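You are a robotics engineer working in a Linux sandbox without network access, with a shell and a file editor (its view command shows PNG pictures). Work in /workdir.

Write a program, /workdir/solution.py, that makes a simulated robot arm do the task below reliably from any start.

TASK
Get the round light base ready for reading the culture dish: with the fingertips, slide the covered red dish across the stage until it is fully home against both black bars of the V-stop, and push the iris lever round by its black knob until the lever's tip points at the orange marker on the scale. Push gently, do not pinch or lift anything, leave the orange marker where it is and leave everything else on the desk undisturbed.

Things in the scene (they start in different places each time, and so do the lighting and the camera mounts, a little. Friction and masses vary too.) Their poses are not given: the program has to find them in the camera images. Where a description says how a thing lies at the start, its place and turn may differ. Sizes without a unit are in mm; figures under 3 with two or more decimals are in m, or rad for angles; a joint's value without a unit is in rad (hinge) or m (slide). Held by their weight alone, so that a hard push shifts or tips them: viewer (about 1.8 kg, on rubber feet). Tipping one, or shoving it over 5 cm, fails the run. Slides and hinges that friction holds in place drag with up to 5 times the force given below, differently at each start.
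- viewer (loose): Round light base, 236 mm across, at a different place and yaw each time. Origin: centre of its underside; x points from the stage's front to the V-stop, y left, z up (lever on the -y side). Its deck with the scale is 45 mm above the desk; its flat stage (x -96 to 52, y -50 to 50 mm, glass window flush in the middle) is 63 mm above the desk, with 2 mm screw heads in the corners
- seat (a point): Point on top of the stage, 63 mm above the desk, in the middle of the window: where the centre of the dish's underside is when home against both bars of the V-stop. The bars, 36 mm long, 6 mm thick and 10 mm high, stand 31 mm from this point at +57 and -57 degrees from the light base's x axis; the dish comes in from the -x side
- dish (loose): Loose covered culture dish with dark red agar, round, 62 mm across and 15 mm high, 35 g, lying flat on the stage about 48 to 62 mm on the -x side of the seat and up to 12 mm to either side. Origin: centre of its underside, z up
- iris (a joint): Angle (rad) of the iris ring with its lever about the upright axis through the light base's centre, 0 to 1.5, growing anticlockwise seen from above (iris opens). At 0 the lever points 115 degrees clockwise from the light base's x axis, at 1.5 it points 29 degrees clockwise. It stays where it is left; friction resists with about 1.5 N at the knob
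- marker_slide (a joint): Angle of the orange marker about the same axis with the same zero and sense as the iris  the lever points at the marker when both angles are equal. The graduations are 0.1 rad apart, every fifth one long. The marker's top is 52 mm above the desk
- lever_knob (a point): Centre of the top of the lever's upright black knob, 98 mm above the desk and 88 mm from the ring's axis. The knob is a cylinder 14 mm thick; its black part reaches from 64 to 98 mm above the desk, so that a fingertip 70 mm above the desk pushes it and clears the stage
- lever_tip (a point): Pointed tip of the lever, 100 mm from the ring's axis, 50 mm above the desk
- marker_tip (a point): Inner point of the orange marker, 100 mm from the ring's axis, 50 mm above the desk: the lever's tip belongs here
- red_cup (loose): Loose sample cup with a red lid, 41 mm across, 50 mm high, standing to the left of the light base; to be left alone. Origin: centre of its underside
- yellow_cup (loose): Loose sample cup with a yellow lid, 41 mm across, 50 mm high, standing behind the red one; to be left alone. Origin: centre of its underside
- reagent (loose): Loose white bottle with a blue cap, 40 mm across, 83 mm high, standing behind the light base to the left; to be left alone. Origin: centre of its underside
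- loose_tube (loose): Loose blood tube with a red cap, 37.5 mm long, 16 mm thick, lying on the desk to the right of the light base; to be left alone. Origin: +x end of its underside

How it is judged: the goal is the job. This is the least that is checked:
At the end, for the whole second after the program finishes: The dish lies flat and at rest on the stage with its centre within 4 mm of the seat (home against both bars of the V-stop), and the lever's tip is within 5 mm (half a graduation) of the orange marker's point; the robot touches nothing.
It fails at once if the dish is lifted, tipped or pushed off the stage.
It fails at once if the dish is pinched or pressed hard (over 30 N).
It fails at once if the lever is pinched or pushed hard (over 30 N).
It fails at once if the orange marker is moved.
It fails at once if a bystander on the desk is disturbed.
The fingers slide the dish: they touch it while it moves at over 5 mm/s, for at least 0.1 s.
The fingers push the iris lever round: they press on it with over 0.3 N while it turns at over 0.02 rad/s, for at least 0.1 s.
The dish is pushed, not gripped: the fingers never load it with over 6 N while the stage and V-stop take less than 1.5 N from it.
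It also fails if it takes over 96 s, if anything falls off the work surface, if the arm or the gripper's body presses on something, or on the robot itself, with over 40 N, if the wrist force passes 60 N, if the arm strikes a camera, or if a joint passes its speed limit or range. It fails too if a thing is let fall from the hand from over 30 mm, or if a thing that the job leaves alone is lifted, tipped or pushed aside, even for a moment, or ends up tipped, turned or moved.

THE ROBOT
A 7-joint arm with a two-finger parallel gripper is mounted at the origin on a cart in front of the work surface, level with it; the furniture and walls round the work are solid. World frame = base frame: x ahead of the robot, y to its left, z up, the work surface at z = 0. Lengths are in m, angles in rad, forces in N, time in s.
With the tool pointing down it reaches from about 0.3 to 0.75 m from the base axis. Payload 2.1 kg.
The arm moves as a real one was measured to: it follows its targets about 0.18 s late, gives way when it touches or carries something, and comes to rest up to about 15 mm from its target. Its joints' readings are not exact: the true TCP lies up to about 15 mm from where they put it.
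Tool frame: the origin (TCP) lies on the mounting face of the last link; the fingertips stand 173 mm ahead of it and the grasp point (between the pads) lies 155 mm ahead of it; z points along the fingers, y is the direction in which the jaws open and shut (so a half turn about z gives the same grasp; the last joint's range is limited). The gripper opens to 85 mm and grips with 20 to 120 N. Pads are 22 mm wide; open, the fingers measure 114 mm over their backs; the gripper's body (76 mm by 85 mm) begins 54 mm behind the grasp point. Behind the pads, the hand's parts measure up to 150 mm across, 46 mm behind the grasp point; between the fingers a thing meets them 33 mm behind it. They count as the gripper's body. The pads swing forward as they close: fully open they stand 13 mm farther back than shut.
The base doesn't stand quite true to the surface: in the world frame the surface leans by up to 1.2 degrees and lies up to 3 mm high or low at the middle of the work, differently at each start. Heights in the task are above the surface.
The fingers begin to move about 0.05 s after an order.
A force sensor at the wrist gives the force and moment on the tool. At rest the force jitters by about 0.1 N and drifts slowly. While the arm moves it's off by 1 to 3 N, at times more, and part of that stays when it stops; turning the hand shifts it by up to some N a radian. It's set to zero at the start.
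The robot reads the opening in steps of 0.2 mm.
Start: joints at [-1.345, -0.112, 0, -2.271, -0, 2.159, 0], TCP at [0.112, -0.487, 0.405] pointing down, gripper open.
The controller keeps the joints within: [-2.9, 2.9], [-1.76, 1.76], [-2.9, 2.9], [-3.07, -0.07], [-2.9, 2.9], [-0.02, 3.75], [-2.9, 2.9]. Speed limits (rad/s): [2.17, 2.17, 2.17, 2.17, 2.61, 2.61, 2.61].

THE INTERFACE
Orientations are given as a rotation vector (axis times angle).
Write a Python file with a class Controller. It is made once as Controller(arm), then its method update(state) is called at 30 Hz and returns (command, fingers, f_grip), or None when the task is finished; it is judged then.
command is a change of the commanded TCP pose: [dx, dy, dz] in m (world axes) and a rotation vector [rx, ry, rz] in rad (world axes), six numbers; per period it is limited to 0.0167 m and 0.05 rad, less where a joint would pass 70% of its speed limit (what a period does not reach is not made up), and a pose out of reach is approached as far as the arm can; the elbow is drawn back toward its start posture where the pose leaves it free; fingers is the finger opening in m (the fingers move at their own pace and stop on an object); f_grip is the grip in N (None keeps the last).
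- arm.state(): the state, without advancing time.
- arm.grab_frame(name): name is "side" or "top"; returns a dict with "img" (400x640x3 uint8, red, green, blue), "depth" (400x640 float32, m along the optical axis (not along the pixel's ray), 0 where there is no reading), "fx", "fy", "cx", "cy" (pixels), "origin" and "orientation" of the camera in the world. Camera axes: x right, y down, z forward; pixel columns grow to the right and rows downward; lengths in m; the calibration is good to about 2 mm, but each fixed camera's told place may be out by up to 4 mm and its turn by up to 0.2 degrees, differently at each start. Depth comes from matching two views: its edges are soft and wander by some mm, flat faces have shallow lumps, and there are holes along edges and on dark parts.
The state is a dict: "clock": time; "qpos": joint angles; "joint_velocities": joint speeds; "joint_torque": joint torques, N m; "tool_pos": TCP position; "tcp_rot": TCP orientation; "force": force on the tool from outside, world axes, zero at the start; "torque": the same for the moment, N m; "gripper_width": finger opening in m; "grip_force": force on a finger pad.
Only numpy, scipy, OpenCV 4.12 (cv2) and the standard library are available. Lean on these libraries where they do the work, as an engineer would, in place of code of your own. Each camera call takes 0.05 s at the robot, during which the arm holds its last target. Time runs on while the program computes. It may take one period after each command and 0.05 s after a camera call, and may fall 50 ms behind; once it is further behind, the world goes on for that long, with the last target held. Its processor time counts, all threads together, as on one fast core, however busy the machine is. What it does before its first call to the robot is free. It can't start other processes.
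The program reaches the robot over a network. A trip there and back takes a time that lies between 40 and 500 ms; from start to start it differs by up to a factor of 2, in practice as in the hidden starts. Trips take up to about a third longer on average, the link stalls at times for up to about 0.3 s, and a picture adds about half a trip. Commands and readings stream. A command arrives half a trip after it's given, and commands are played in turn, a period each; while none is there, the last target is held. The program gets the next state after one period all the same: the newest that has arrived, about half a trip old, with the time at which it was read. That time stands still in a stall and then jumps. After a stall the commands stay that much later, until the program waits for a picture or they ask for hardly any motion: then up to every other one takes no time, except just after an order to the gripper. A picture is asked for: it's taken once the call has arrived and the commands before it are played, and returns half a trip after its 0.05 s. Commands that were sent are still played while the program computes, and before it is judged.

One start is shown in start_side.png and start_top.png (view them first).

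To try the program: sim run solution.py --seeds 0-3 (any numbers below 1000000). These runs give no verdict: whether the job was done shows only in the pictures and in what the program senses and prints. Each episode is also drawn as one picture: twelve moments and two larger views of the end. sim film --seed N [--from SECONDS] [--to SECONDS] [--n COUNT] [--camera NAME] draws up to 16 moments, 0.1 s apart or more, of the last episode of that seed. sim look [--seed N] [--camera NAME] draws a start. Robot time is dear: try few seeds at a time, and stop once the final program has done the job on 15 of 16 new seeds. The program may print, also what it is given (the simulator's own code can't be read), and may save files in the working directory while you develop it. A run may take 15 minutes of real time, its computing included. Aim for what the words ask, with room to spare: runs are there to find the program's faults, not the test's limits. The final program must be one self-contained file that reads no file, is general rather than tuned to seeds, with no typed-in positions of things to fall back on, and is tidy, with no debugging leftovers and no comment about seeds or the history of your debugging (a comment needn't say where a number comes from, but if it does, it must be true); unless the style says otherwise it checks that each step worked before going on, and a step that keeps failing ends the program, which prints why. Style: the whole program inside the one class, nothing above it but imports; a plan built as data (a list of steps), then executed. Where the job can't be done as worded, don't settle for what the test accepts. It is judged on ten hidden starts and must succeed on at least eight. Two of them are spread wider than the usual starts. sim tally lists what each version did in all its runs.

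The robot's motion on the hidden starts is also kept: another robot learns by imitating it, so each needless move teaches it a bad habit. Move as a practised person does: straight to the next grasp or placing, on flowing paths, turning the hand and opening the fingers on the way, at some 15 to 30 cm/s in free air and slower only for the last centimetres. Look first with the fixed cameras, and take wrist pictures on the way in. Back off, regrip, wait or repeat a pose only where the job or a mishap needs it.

View /workdir/start_side.png

View /workdir/start_top.png

```bash
cd /workdir; ls -la; sim --help; sim run --help; sim look --help; sim film --help; python3 -V; nproc
```

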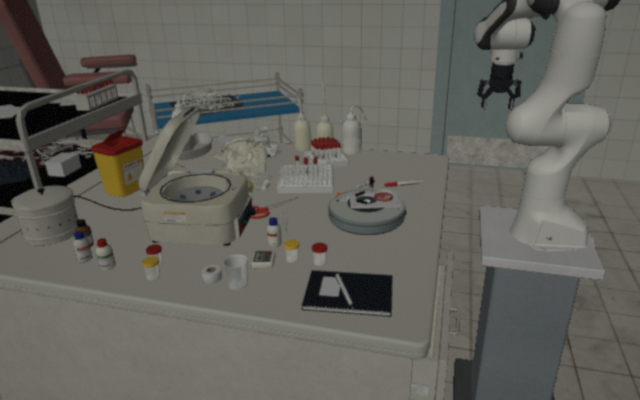

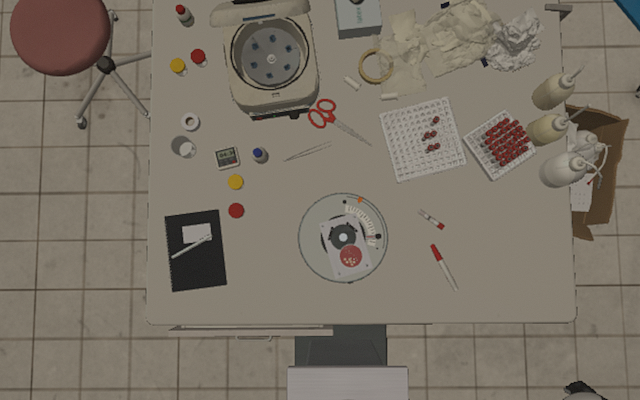

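```text
total 664
drwxr-xr-x  3 agent agent   4096 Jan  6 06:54 .
drwxr-xr-x 23 root  root    4096 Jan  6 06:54 ..
drwxr-xr-x  2 agent agent   4096 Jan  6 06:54 pics
-rw-r--r--  1 agent agent 316072 Jan  1  1970 start_side.png
-rw-r--r--  1 agent agent 344947 Jan  1  1970 start_top.png
usage: sim [-h] {run,look,film,tally} ...

positional arguments:
  {run,look,film,tally}

options:
  -h, --help            show this help message and exit
usage: sim run [-h] [--seeds SEEDS] [--film] program

positional arguments:
  program

options:
  -h, --help     show this help message and exit
  --seeds SEEDS
  --film
usage: sim look [-h] [--seed SEED] [--camera CAMERA]

options:
  -h, --help       show this help message and exit
  --seed SEED
  --camera CAMERA
usage: sim film [-h] [--seed SEED] [--from START] [--to STOP] [--n N]
                [--camera CAMERA]

options:
  -h, --help       show this help message and exit
  --seed SEED
  --from START
  --to STOP
  --n N
  --camera CAMERA
Python 3.13.15
4
```

```bash
cd /workdir; mkdir -p data; cat > probe.py <<'E'
import numpy as np, pickle, time
class Controller:
    def __init__(s, arm):
        s.arm=arm
    def update(s, st):
        fr=[s.arm.grab_frame(n) for n in ("top","side","top","top")]
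        pickle.dump((st,fr),open(f"/workdir/data/p_{time.time():.2f}.pkl","wb"))
        print(st, s.arm.state()["clock"])
        for f in fr[:2]: print({k:v for k,v in f.items() if k not in("img","depth")})
        return None
E
sim run probe.py --seeds 0-5; ls data pics; sim look --seed 1 --camera top; sim tally; python3 -c "import matplotlib; print('mpl')"
```

```text
seed 0: ran (4.8 s)
  peaks (forces smoothed over 0.04 s; joint_speed as a share of its limit): {'wrist_N': 0.05, 'joint_speed': 0.0}
  printed:
    {'clock': 0.0, 'qpos': array([-1.34501762e+00, -1.12185914e-01,  3.36690346e-05, -2.27304533e+00,
           -1.09073938e-07,  2.15905961e+00,  3.32389184e-05]), 'joint_velocities': array([-8.84799932e-04,  3.72267426e-05, -5.77976386e-04,  4.56294169e-04,
            6.10127630e-04,  1.68580855e-03,  9.48242296e-05]), 'joint_torque': array([-7.15384369e-02, -2.60833981e+01, -1.82078564e-01,  2.27461177e+01,
            5.80913204e-01,  2.52733720e+00, -1.70851773e-02]), 'tool_pos': array([ 0.11181135, -0.48670595,  0.40397822]), 'tcp_rot': array([-2.45667124e+00,  1.95635932e+00,  2.21459974e-03]), 'force': array([0., 0., 0.]), 'torque': array([-0.00167613, -0.00108418, -0.00252117]), 'grip_force': 0.0, 'gripper_width': 0.08535999999999999} 3.175
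    {'fx': 526.1242805832749, 'fy': 526.1242805832749, 'cx': 315.02536717579943, 'cy': 192.10715858413656, 'origin': array([0.49834451, 0.06941709, 1.4062037 ]), 'orientation': array([-2.18215691,  2.17399955, -0.0725662 ])}
    {'fx': 496.4832623606059, 'fy': 496.4832623606059, 'cx': 323.34673602883254, 'cy': 191.6531874307588, 'origin': array([0.24053545, 1.36737576, 0.72083289]), 'orientation': array([-0.29727245,  2.51569046, -1.60010659])}
seed 1: ran (3.28 s)
  peaks (forces smoothed over 0.04 s; joint_speed as a share of its limit): {'wrist_N': 0.07, 'joint_speed': 0.0}
  printed:
    {'clock': 0.0, 'qpos': array([-1.34499621e+00, -1.12168032e-01,  4.03871400e-06, -2.27306899e+00,
            5.97373431e-06,  2.15911375e+00, -8.93987495e-06]), 'joint_velocities': array([-0.00096845, -0.00041256,  0.00069544,  0.00012061,  0.00040782,
            0.00116858,  0.00041314]), 'joint_torque': array([ 4.30398349e-01, -2.62764372e+01,  3.66322869e-01,  2.26867786e+01,
            5.93235433e-01,  2.51414901e+00, -1.89320769e-02]), 'tool_pos': array([ 0.11180769, -0.48670792,  0.40396333]), 'tcp_rot': array([-2.45670233e+00,  1.95632232e+00,  2.19089343e-03]), 'force': array([0., 0., 0.]), 'torque': array([ 0.00248791, -0.00569223,  0.0016841 ]), 'grip_force': 0.0, 'gripper_width': 0.08535999999999999} 1.85
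    {'fx': 526.1242805832749, 'fy': 526.1242805832749, 'cx': 315.02536717579943, 'cy': 192.10715858413656, 'origin': array([0.52331016, 0.07515929, 1.40163055]), 'orientation': array([-2.1866809 ,  2.22884474, -0.04843569])}
    {'fx': 496.4832623606059, 'fy': 496.4832623606059, 'cx': 323.34673602883254, 'cy': 191.6531874307588, 'origin': array([0.26988388, 1.3813167 , 0.73028873]), 'orientation': array([-0.30317751,  2.54584197, -1.60675194])}
seed 2: ran (3.68 s)
  peaks (forces smoothed over 0.04 s; joint_speed as a share of its limit): {'wrist_N': 0.06, 'joint_speed': 0.0}
  printed:
    {'clock': 0.0, 'qpos': array([-1.34496768e+00, -1.12165719e-01,  1.77773408e-05, -2.27304730e+00,
           -1.72395464e-05,  2.15913400e+00,  5.37448775e-06]), 'joint_velocities': array([ 6.12581124e-04,  1.47485433e-03,  4.51441197e-04, -3.02691660e-04,
            4.83818625e-04,  8.47776210e-04, -6.81201131e-07]), 'joint_torque': array([ -0.18999901, -26.0360725 ,  -0.32258324,  22.7608437 ,
             0.58375604,   2.53191368,  -0.02975221]), 'tool_pos': array([ 0.11182917, -0.486711  ,  0.40397378]), 'tcp_rot': array([-2.45677432e+00,  1.95629782e+00,  2.16266831e-03]), 'force': array([0., 0., 0.]), 'torque': array([ 0.00062657,  0.00326887, -0.00178035]), 'grip_force': 0.0, 'gripper_width': 0.08535999999999999} 2.15
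    {'fx': 526.1242805832749, 'fy': 526.1242805832749, 'cx': 315.02536717579943, 'cy': 192.10715858413656, 'origin': array([0.47960535, 0.04726043, 1.4260162 ]), 'orientation': array([-2.14175307,  2.20643757, -0.06382532])}
    {'fx': 496.4832623606059, 'fy': 496.4832623606059, 'cx': 323.34673602883254, 'cy': 191.6531874307588, 'origin': array([0.2597765 , 1.36411456, 0.7375234 ]), 'orientation': array([-0.28971786,  2.52155949, -1.57423365])}
seed 3: ran (3.43 s)
  peaks (forces smoothed over 0.04 s; joint_speed as a share of its limit): {'wrist_N': 0.07, 'joint_speed': 0.0}
  printed:
    {'clock': 0.0, 'qpos': array([-1.34498794e+00, -1.12173400e-01, -1.41101374e-05, -2.27305360e+00,
            3.46998381e-05,  2.15910136e+00,  1.21406781e-05]), 'joint_velocities': array([ 2.46855936e-04,  8.08225677e-04, -9.75658906e-05, -6.13846331e-04,
           -2.10446632e-04, -7.85751371e-04,  1.33804497e-05]), 'joint_torque': array([-5.34392691e-01, -2.63173589e+01, -7.06810666e-01,  2.26441193e+01,
            5.75116307e-01,  2.51412145e+00, -1.38411011e-02]), 'tool_pos': array([ 0.11180441, -0.48671091,  0.40397189]), 'tcp_rot': array([-2.45664479e+00,  1.95637047e+00,  2.15526057e-03]), 'force': array([0., 0., 0.]), 'torque': array([-0.00165581, -0.00230188, -0.00351998]), 'grip_force': 0.0, 'gripper_width': 0.08535999999999999} 1.9833
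    {'fx': 526.1242805832749, 'fy': 526.1242805832749, 'cx': 315.02536717579943, 'cy': 192.10715858413656, 'origin': array([0.47190992, 0.05832769, 1.41801707]), 'orientation': array([-2.16218067,  2.19014694, -0.07567434])}
    {'fx': 496.4832623606059, 'fy': 496.4832623606059, 'cx': 323.34673602883254, 'cy': 191.6531874307588, 'origin': array([0.22572922, 1.36676019, 0.715614  ]), 'orientation': array([-0.35556188,  2.51605746, -1.59096634])}
seed 4: ran (4.21 s)
  peaks (forces smoothed over 0.04 s; joint_speed as a share of its limit): {'wrist_N': 0.06, 'joint_speed': 0.0}
  printed:
    {'clock': 0.0, 'qpos': array([-1.34499126e+00, -1.12168371e-01,  1.16623587e-05, -2.27303651e+00,
            1.03197134e-05,  2.15909986e+00, -3.42968809e-05]), 'joint_velocities': array([-4.21546393e-04, -9.48471224e-04, -5.47516609e-04,  8.21078254e-05,
            7.18579111e-04, -4.93603000e-05, -1.16266725e-04]), 'joint_torque': array([  0.32747273, -26.38511943,   0.23456938,  22.64512281,
             0.5775674 ,   2.51906544,  -0.03453645]), 'tool_pos': array([ 0.11181551, -0.48671298,  0.40397699]), 'tcp_rot': array([-2.45674457e+00,  1.95628476e+00,  2.16492694e-03]), 'force': array([0., 0., 0.]), 'torque': array([ 0.00653806, -0.00469591,  0.00702113]), 'grip_force': 0.0, 'gripper_width': 0.08535999999999999} 2.6667
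    {'fx': 526.1242805832749, 'fy': 526.1242805832749, 'cx': 315.02536717579943, 'cy': 192.10715858413656, 'origin': array([0.51802378, 0.07805097, 1.40177175]), 'orientation': array([-2.15779837,  2.22504026, -0.08577425])}
    {'fx': 496.4832623606059, 'fy': 496.4832623606059, 'cx': 323.34673602883254, 'cy': 191.6531874307588, 'origin': array([0.25644776, 1.385062  , 0.72983894]), 'orientation': array([-0.37336688,  2.52208703, -1.63096082])}
seed 5: ran (3.78 s)
  peaks (forces smoothed over 0.04 s; joint_speed as a share of its limit): {'wrist_N': 0.05, 'joint_speed': 0.0}
  printed:
    {'clock': 0.0, 'qpos': array([-1.34498657e+00, -1.12187340e-01,  6.04721551e-06, -2.27308119e+00,
            1.45307275e-05,  2.15907977e+00, -4.05930802e-05]), 'joint_velocities': array([-0.000407  , -0.00101389,  0.00065515, -0.00082683,  0.00050943,
           -0.00129377, -0.00054338]), 'joint_torque': array([-1.05288738e-01, -2.59450259e+01, -2.26609060e-01,  2.27796750e+01,
            5.78162927e-01,  2.53746983e+00, -1.18583215e-02]), 'tool_pos': array([ 0.11181189, -0.48669866,  0.40396447]), 'tcp_rot': array([-2.45672269e+00,  1.95626119e+00,  2.21712069e-03]), 'force': array([0., 0., 0.]), 'torque': array([-0.00055254,  0.00147898,  0.00237082]), 'grip_force': 0.0, 'gripper_width': 0.08535999999999999} 2.3167
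    {'fx': 526.1242805832749, 'fy': 526.1242805832749, 'cx': 315.02536717579943, 'cy': 192.10715858413656, 'origin': array([0.47487571, 0.04849527, 1.42777652]), 'orientation': array([-2.14981853,  2.19232436, -0.0770568 ])}
    {'fx': 496.4832623606059, 'fy': 496.4832623606059, 'cx': 323.34673602883254, 'cy': 191.6531874307588, 'origin': array([0.27114395, 1.35895995, 0.73179893]), 'orientation': array([-0.27430186,  2.54336436, -1.57189394])}
6 run
data:
p_1799218517.18.pkl
p_1799218517.24.pkl
p_1799218517.64.pkl
p_1799218518.50.pkl
p_1799218523.78.pkl
p_1799218524.13.pkl

pics:
picture: /workdir/pics/look_1.png
version 1, probe.py: 6 runs, on seeds 0-5; peak wrist force 0 N, highest fall 0 mm, largest shift of a thing to be left alone 0 mm
The program as it stands hasn't run.
Traceback (most recent call last):
  File "<string>", line 1, in <module>
    import matplotlib; print('mpl')
    ^^^^^^^^^^^^^^^^^
ModuleNotFoundError: No module named 'matplotlib'
```

```bash
cd /workdir; cat > v.py <<'E'
import pickle,glob,numpy as np,cv2
from scipy.spatial.transform import Rotation as R
D=[pickle.load(open(f,'rb')) for f in sorted(glob.glob('data/p_*.pkl'))]
def cloud(f):
    v,u=np.mgrid[:400,:640]; d=f['depth']
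    P=np.stack([(u-f['cx'])/f['fx']*d,(v-f['cy'])/f['fy']*d,d],-1)
    return P@R.from_rotvec(f['orientation']).as_matrix().T+f['origin']
if __name__=='__main__':
  rows=[]
  for st,fr in D:
    print(fr[0]['origin'])
    f=fr[0];P=cloud(f)
    m=(P[...,2]>.035)&(P[...,2]<.08)&(P[...,0]<.62)&(P[...,0]>.28)&(abs(P[...,1])<.25)
    n,l,s,c=cv2.connectedComponentsWithStats(m.astype('u1'));k=1+s[1:,4].argmax();u,v=c[k].astype(int)
    print(P[v,u])
    a=cv2.resize(f['img'][v-55:v+55,u-55:u+55,::-1],None,fx=5,fy=5,interpolation=cv2.INTER_CUBIC)
    z=np.clip((P[v-55:v+55,u-55:u+55,2]+.01)/.12*255,0,255).astype('u1')
    b=cv2.resize(cv2.applyColorMap(z,cv2.COLORMAP_TURBO),None,fx=5,fy=5,interpolation=0)
    g=fr[1];q=R.from_rotvec(g['orientation']).inv().apply(P[v,u]-g['origin']);u,v=int(q[0]/q[2]*g['fx']+g['cx']),int(q[1]/q[2]*g['fy']+g['cy'])
    c=cv2.resize(g['img'][v-55:v+55,u-55:u+55,::-1],None,fx=5,fy=5,interpolation=cv2.INTER_CUBIC)
    rows.append(np.hstack([a,b,c]))
  cv2.imwrite('a.png',np.vstack(rows[:3]));cv2.imwrite('b.png',np.vstack(rows[3:]))
E
python3 v.py
```

View /workdir/a.png

View /workdir/b.png

View /workdir/pics/look_1.png

```text
[0.52331016 0.07515929 1.40163055]
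[0.52147422 0.01876132 0.07210183]
[0.47190992 0.05832769 1.41801707]
[0.53627335 0.0638815  0.05624876]
[0.47960535 0.04726043 1.4260162 ]
[0.53264824 0.00352451 0.06260953]
[0.49834451 0.06941709 1.4062037 ]
[ 0.50703548 -0.06777809  0.06614709]
[0.47487571 0.04849527 1.42777652]
[0.51805268 0.0161759  0.05749718]
[0.51802378 0.07805097 1.40177175]
[0.49006233 0.1503147  0.0643411 ]
```

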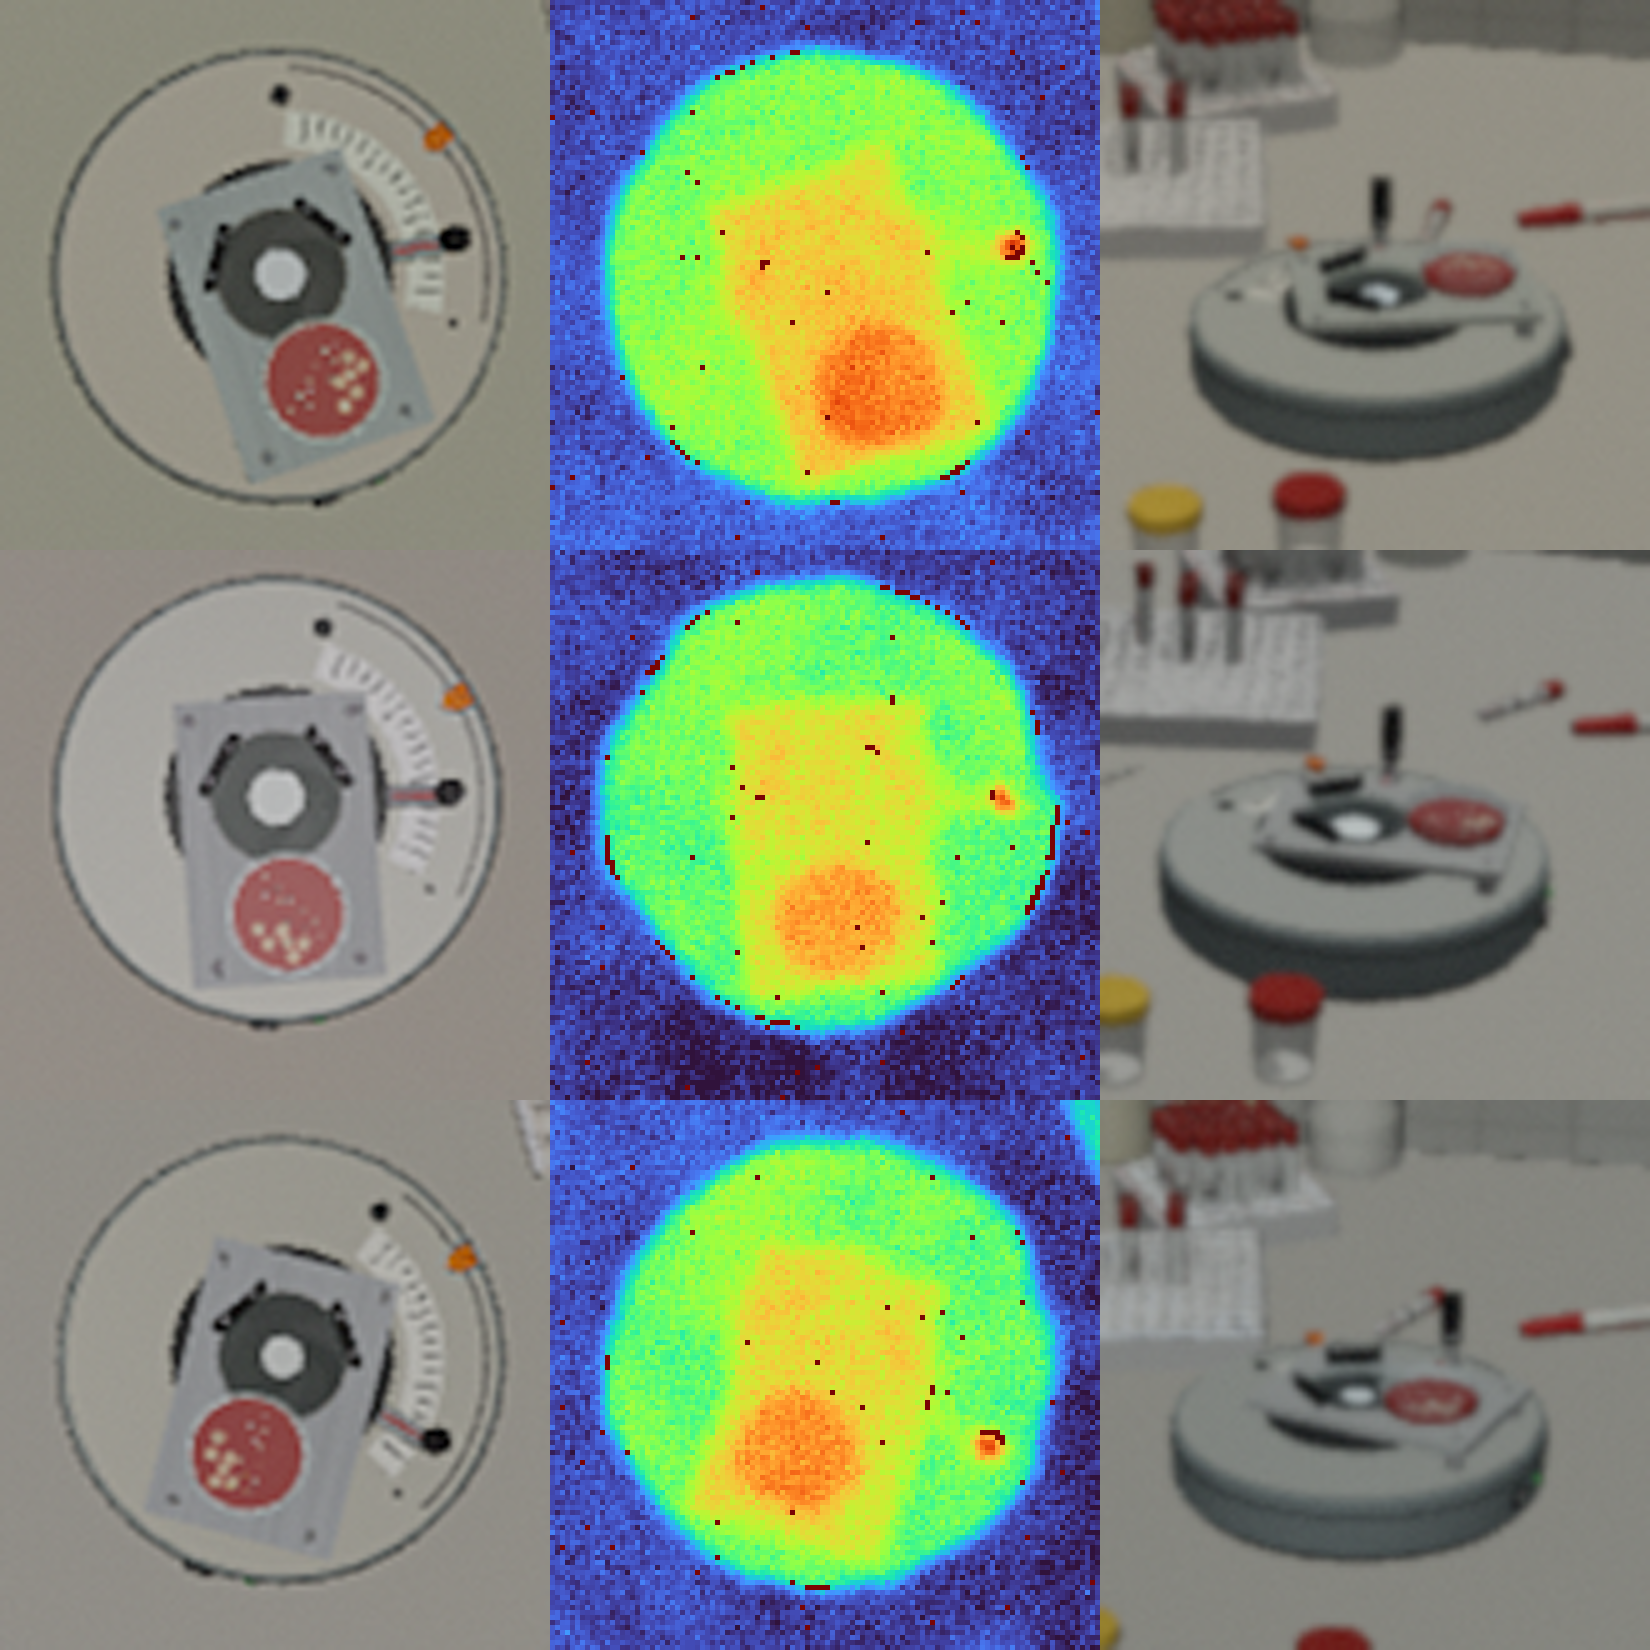

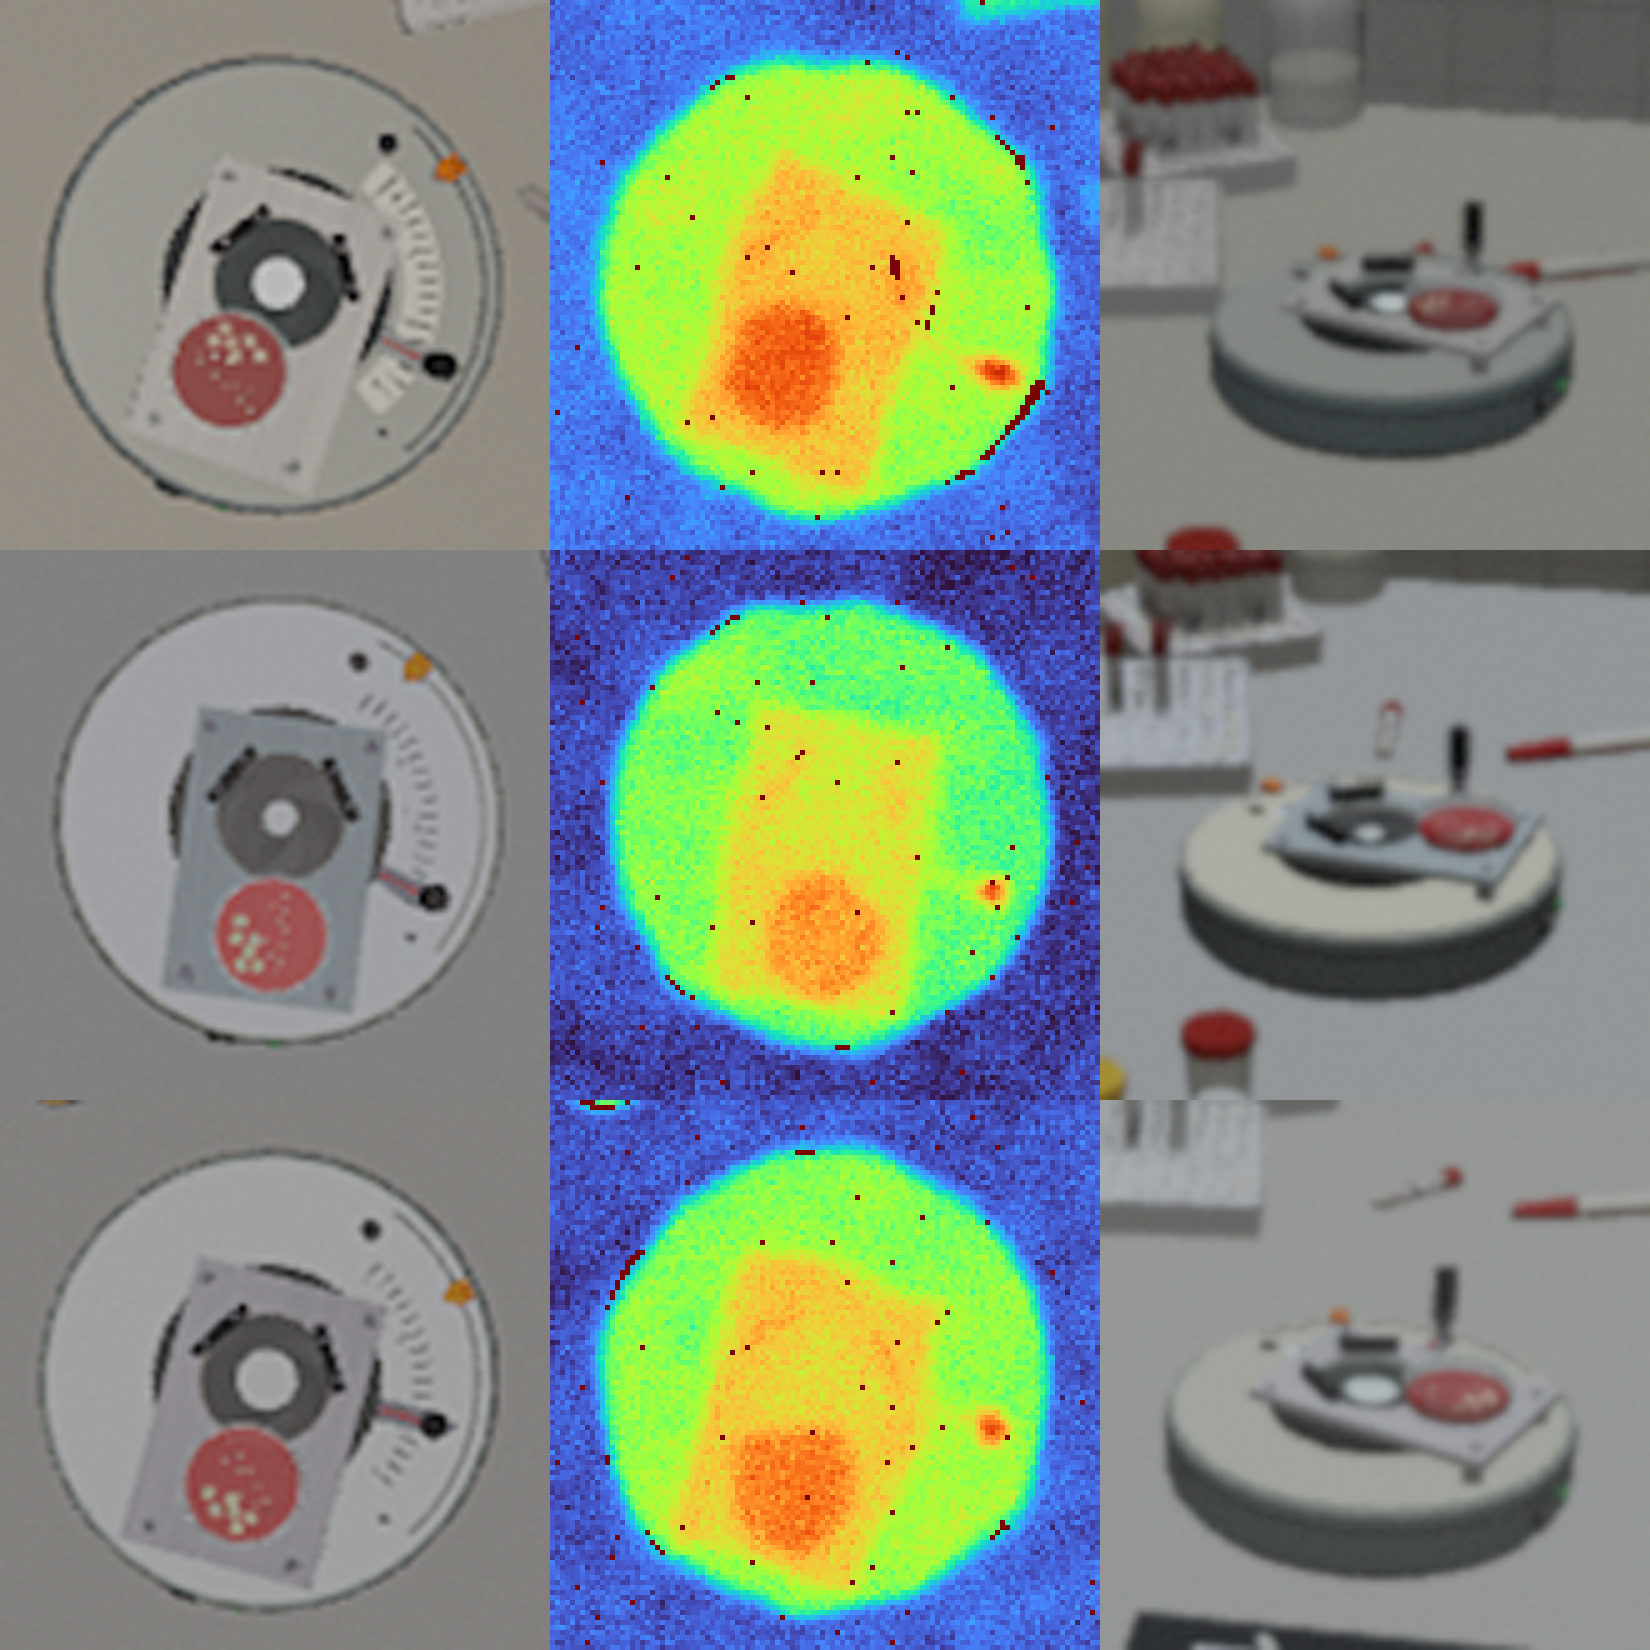

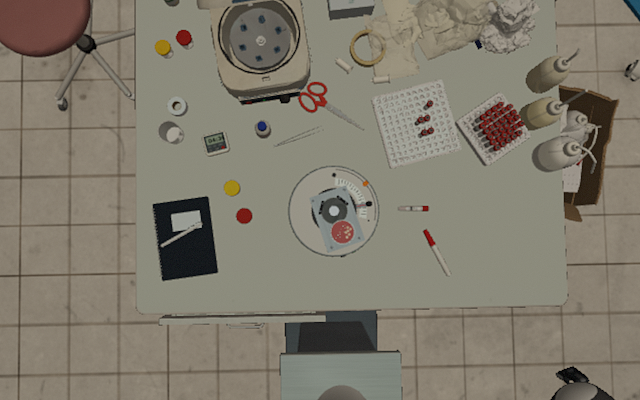

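```bash
cd /workdir; cat > perc.py <<'E'
from v import *
from scipy import ndimage as ndi, optimize as opt
def proj(f,P):
    q=(P-f['origin'])@R.from_rotvec(f['orientation']).as_matrix()
    return np.stack([q[...,0]/q[...,2]*f['fx']+f['cx'],q[...,1]/q[...,2]*f['fy']+f['cy']],-1)
def samp(f,P,img=None):
    uv=proj(f,P).astype('f4')
    return cv2.remap(f['img'].astype('f4') if img is None else img,uv[...,0],uv[...,1],cv2.INTER_CUBIC)
def plane(f):
    P=cloud(f)[::2,::2].reshape(-1,3); P=P[(abs(P[:,2])<.025)&(P[:,0]>.3)&(P[:,0]<.9)&(abs(P[:,1])<.5)]
    A=np.c_[P[:,:2],np.ones(len(P))];k=np.ones(len(P),bool)
    for t in(.015,.01,.006,.005,.005):
        c=np.linalg.lstsq(A[k],P[k,2],rcond=None)[0];k=abs(A@c-P[:,2])<t
    return c,np.std((A@c-P[:,2])[k])
if __name__=='__main__':
  rows=[]
  for st,fr in D:
    f=fr[0];c,s=plane(f);c2,s2=plane(fr[1]);c3,_=plane(fr[2])
    print('plane',c.round(4),c2.round(4),round(s,4),round(s2,4),'z mid',[round(k@[.5,0,1],4) for k in(c,c3,c2)])
    P=cloud(f);h=P[...,2]-P[...,:2]@c[:2]-c[2]
    m=(h>.03)&(h<.09)&(P[...,0]<.7)&(P[...,0]>.28)&(abs(P[...,1])<.3)
    n,l,s,cc=cv2.connectedComponentsWithStats(m.astype('u1'));k=1+s[1:,4].argmax();C=P[l==k].mean(0)[:2]
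    Z=lambda xy,h:np.concatenate([xy,(xy@c[:2]+c[2]+h)[...,None]],-1)
    a=np.linspace(0,2*np.pi,120,endpoint=False);r=np.arange(.108,.128,.00025);e=np.stack([np.cos(a),np.sin(a)],-1)
    for it in range(2):
        g=samp(f,Z(C+e[:,None]*r[None,:,None],.042)).mean(-1)
        rr=r[g.argmin(1)];x=opt.least_squares(lambda x:e@x[:2]+x[2]-rr,[0,0,.117],loss='soft_l1',f_scale=.0005).x;C=C+x[:2]
    print(' C',C.round(4),x[2].round(4),np.std(e@x[:2]+x[2]-rr).round(4), 'deck h',np.median(h[(l==k)&(np.linalg.norm(P[...,:2]-C,axis=-1)<.11)&(np.linalg.norm(P[...,:2]-C,axis=-1)>.09)]).round(4))
    s=np.arange(.13,-.13,-.0004);G=np.stack(np.meshgrid(s,s,indexing='ij'),-1)
    im=np.clip(samp(f,Z(C+G,.063))*1.4,0,255).astype('u1')[...,::-1].copy()
    cv2.drawMarker(im,(325,325),(0,255,0),0,10)
    rows.append(im)
  cv2.imwrite('a.png',np.vstack([np.hstack(rows[:3]),np.hstack(rows[3:])]))
E
python3 perc.py
```

View /workdir/a.png

```text
plane [-0.0171  0.0015  0.0108] [-0.0175 -0.0022  0.013 ] 0.0025 0.0023 z mid [np.float64(0.0023), np.float64(0.0022), np.float64(0.0043)]
 C [0.5226 0.0167] 0.1161 0.0011 deck h 0.0453
plane [ 0.0175  0.0041 -0.0131] [ 0.0215  0.0006 -0.0083] 0.0025 0.0023 z mid [np.float64(-0.0044), np.float64(-0.0042), np.float64(0.0024)]
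 C [0.5522 0.0642] 0.1168 0.0003 deck h 0.0468
plane [ 0.0048  0.0166 -0.0029] [ 0.0074  0.0164 -0.0122] 0.0026 0.0024 z mid [np.float64(-0.0006), np.float64(-0.0009), np.float64(-0.0086)]
 C [0.5432 0.0008] 0.1163 0.0009 deck h 0.0448
plane [-0.0019  0.0127  0.0082] [-0.0029  0.0137  0.0007] 0.0025 0.0023 z mid [np.float64(0.0072), np.float64(0.0069), np.float64(-0.0008)]
 C [ 0.5039 -0.0677] 0.1159 0.0022 deck h 0.0452
plane [-0.0006  0.0179 -0.0014] [ 0.0003  0.0175 -0.0043] 0.0026 0.0024 z mid [np.float64(-0.0017), np.float64(-0.0014), np.float64(-0.0041)]
 C [0.5229 0.0148] 0.1172 0.0011 deck h 0.0454
plane [-0.0122 -0.0016  0.0091] [-0.0155 -0.0025  0.0099] 0.0025 0.0024 z mid [np.float64(0.003), np.float64(0.003), np.float64(0.0021)]
 C [0.4888 0.156 ] 0.1168 0.0009 deck h 0.0455
```

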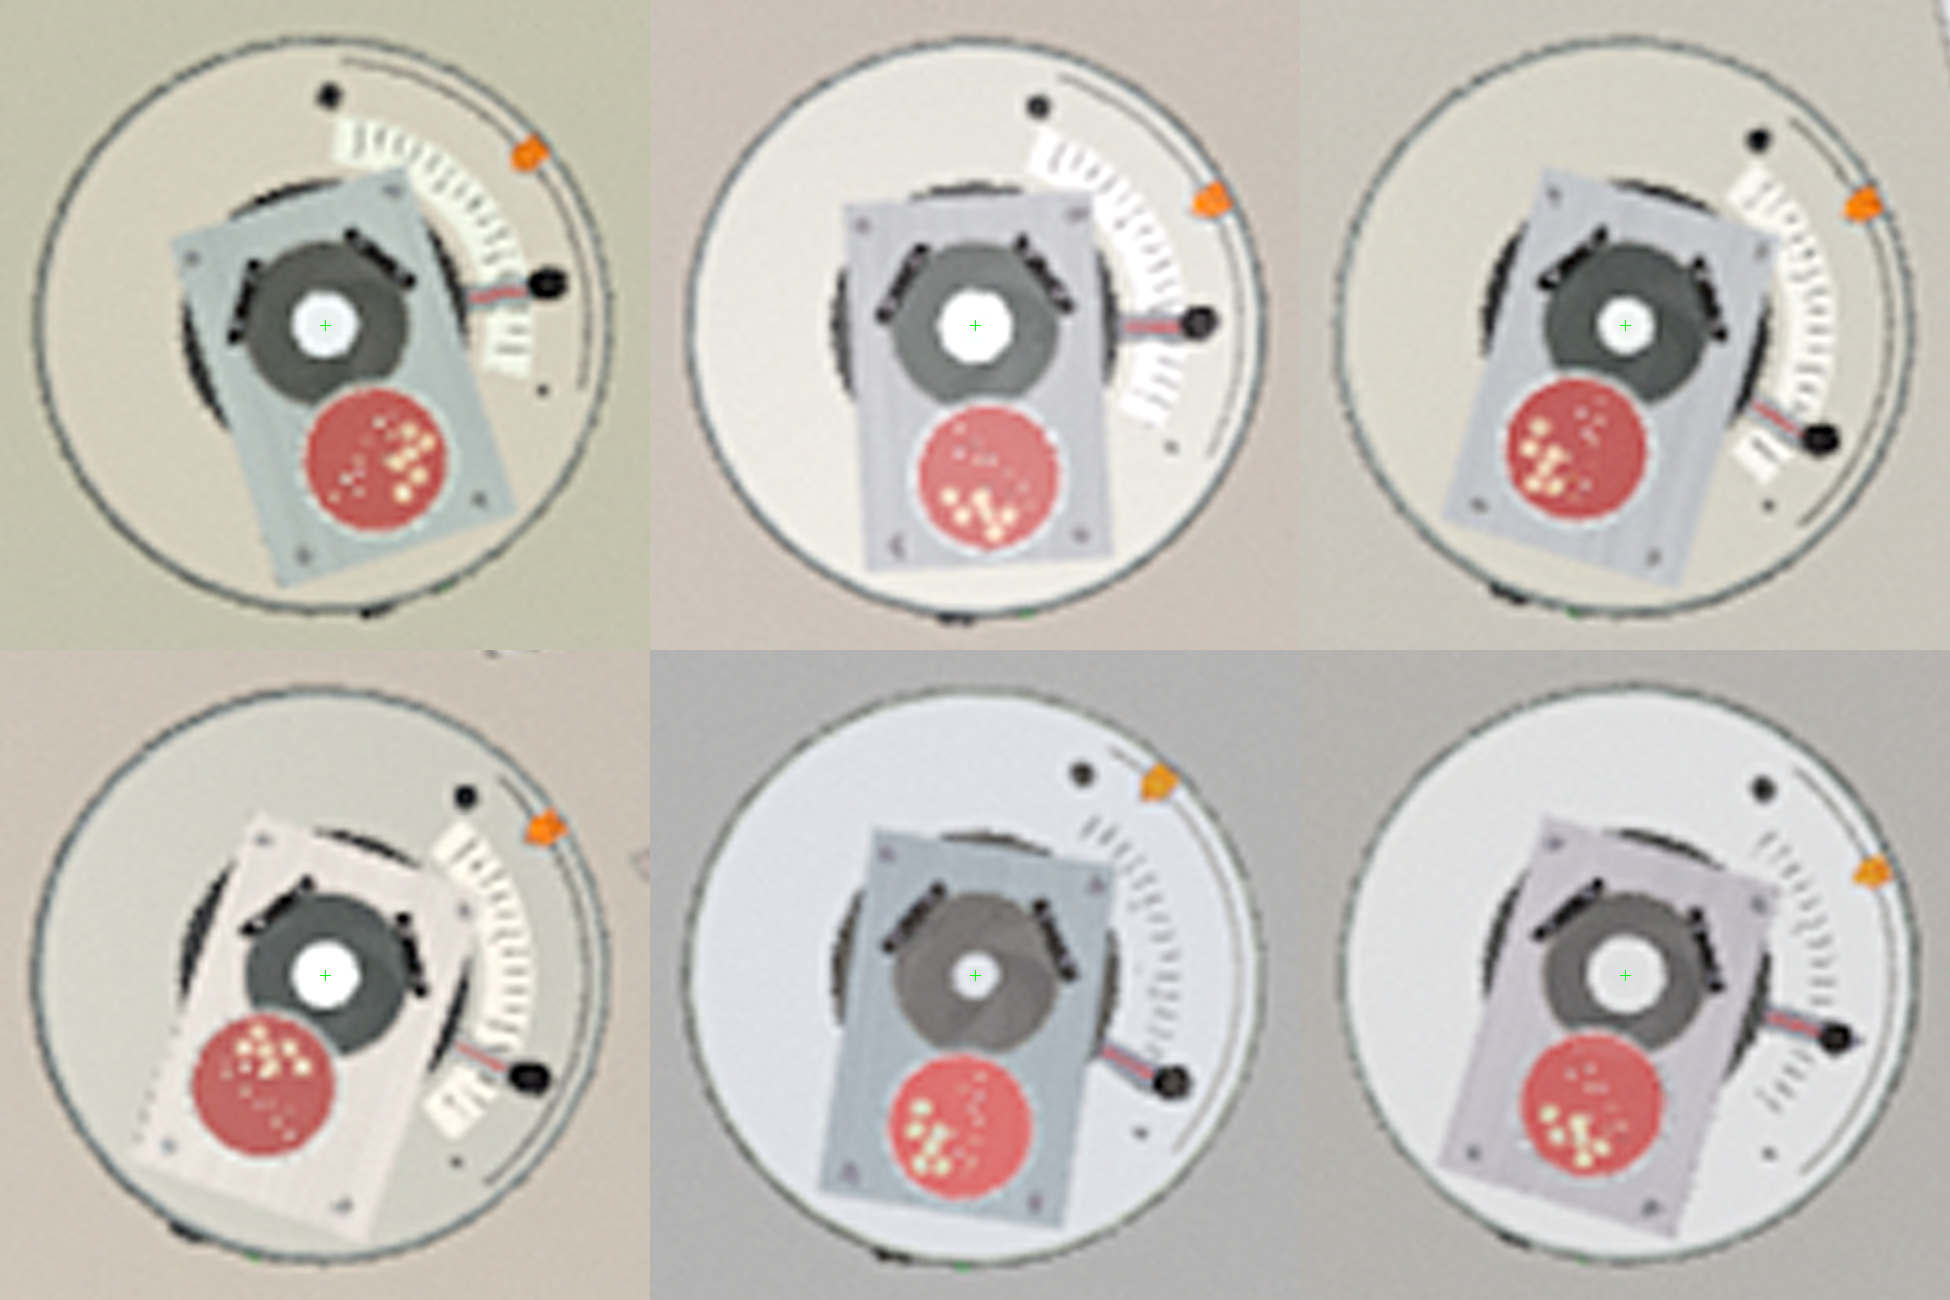

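```bash
cd /workdir; cat > probe2.py <<'E'
import numpy as np, pickle, time
from scipy.spatial.transform import Rotation as R
class Controller:
    def __init__(s, arm):
        s.arm=arm; s.g=s.run(); s.log=[]; s.pics=[]; s.w=0.0
    def update(s, st):
        s.st=st
        try: c=next(s.g)
        except StopIteration:
            pickle.dump((s.log,s.pics),open(f"/workdir/data/m_{time.time():.0f}.pkl","wb")); return None
        s.log.append((st,s.p.copy(),s.r.as_rotvec()))
        return c,s.w,20
    def move(s,tip,r,T,hold=1.0):
        t0=s.p+s.r.apply([0,0,.173]);r0=s.r;d=(r*r0.inv()).as_rotvec();n=int(T*30)
        for i in range(1,n+1):
            u=i/n;u=u*u*(3-2*u) if T<3.5 else u
            rr=R.from_rotvec(d*u)*r0;p=t0+(np.array(tip)-t0)*u-rr.apply([0,0,.173])
            c=np.r_[p-s.p,(rr*s.r.inv()).as_rotvec()];s.p,s.r=p,rr
            yield c
        for i in range(int(hold*30)): yield np.zeros(6)
    def pic(s):
        a=s.arm.state()['clock'];t=s.arm.grab_frame('top');b=s.arm.state()['clock'];d=s.arm.grab_frame('side')
        s.pics.append((s.arm.state(),t,d));print(a,b,s.arm.state()['clock'])
    def run(s):
        s.p=s.st['tool_pos'].copy();s.r=R.from_rotvec(s.st['tcp_rot'])
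        s.pic()
        def O(yaw,lean=0,tilt=0):
            l=np.radians(lean)
            return R.from_rotvec(np.radians(tilt)*np.array([-np.sin(l),np.cos(l),0]))*R.from_euler('z',yaw,degrees=True)*R.from_rotvec([np.pi,0,0])
        yield from s.move([.40,-.035,.12],O(-18),3); s.pic()
        yield from s.move([.40,-.035,.11],O(-18,-108,25),2); s.pic()
        yield from s.move([.40,-.035,.11],O(-108,-108,25),2); s.pic()
        yield from s.move([.40,-.035,.11],O(-18,-180,20),2); s.pic()
        yield from s.move([.50,-.068,.11],O(-18,-180,20),4); s.pic()
        yield from s.move([.45,-.14,.13],O(-30,-150,25),1.5); s.pic()
        yield from s.move([.55,-.14,.13],O(30,-150,25),2); s.pic()
        for k in range(4): yield from s.move([.55+.002*(k+1),-.14,.13],O(30,-150,25),.3,.7)
        yield from s.move([.38,-.22,.12],O(0,-150,25),1.5)
        yield from s.move([.38,-.22,.025],O(0,-150,25),1.5); s.pic()
        f0=s.st['force'].copy()
        for i in range(200):
            if s.st['force'][2]-f0[2]>8: break
            s.p=s.p+[0,0,-.0003]; yield np.array([0,0,-.0003,0,0,0])
        for i in range(30): yield np.zeros(6)
        s.pic()
        yield from s.move([.38,-.22,.1],O(0,-150,25),1.5)
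E
sim run probe2.py --seeds 0; ls pics data
```

```text
seed 0: ran (59.73 s, 0.06 s of it while the program computed)
  peaks (forces smoothed over 0.04 s; joint_speed as a share of its limit): {'wrist_N': 18.13, 'joint_speed': 0.45}
  printed:
    0.0 0.575 1.4083
    5.4333 6.4167 7.2833
    10.35 11.2167 12.125
    15.125 16.0833 17.0
    20.0167 20.7917 21.725
    26.7417 27.675 28.4167
    31.0417 32.075 33.0083
    35.975 36.9333 37.7917
    46.8583 47.7667 48.5917
    53.475 54.5083 55.3167
seed 0 drawn, picture: /workdir/pics/film_7_0.png
1 run
data:
m_1799218732.pkl
p_1799218517.18.pkl
p_1799218517.24.pkl
p_1799218517.64.pkl
p_1799218518.50.pkl
p_1799218523.78.pkl
p_1799218524.13.pkl

pics:
film_7_0.png
look_1.png
```

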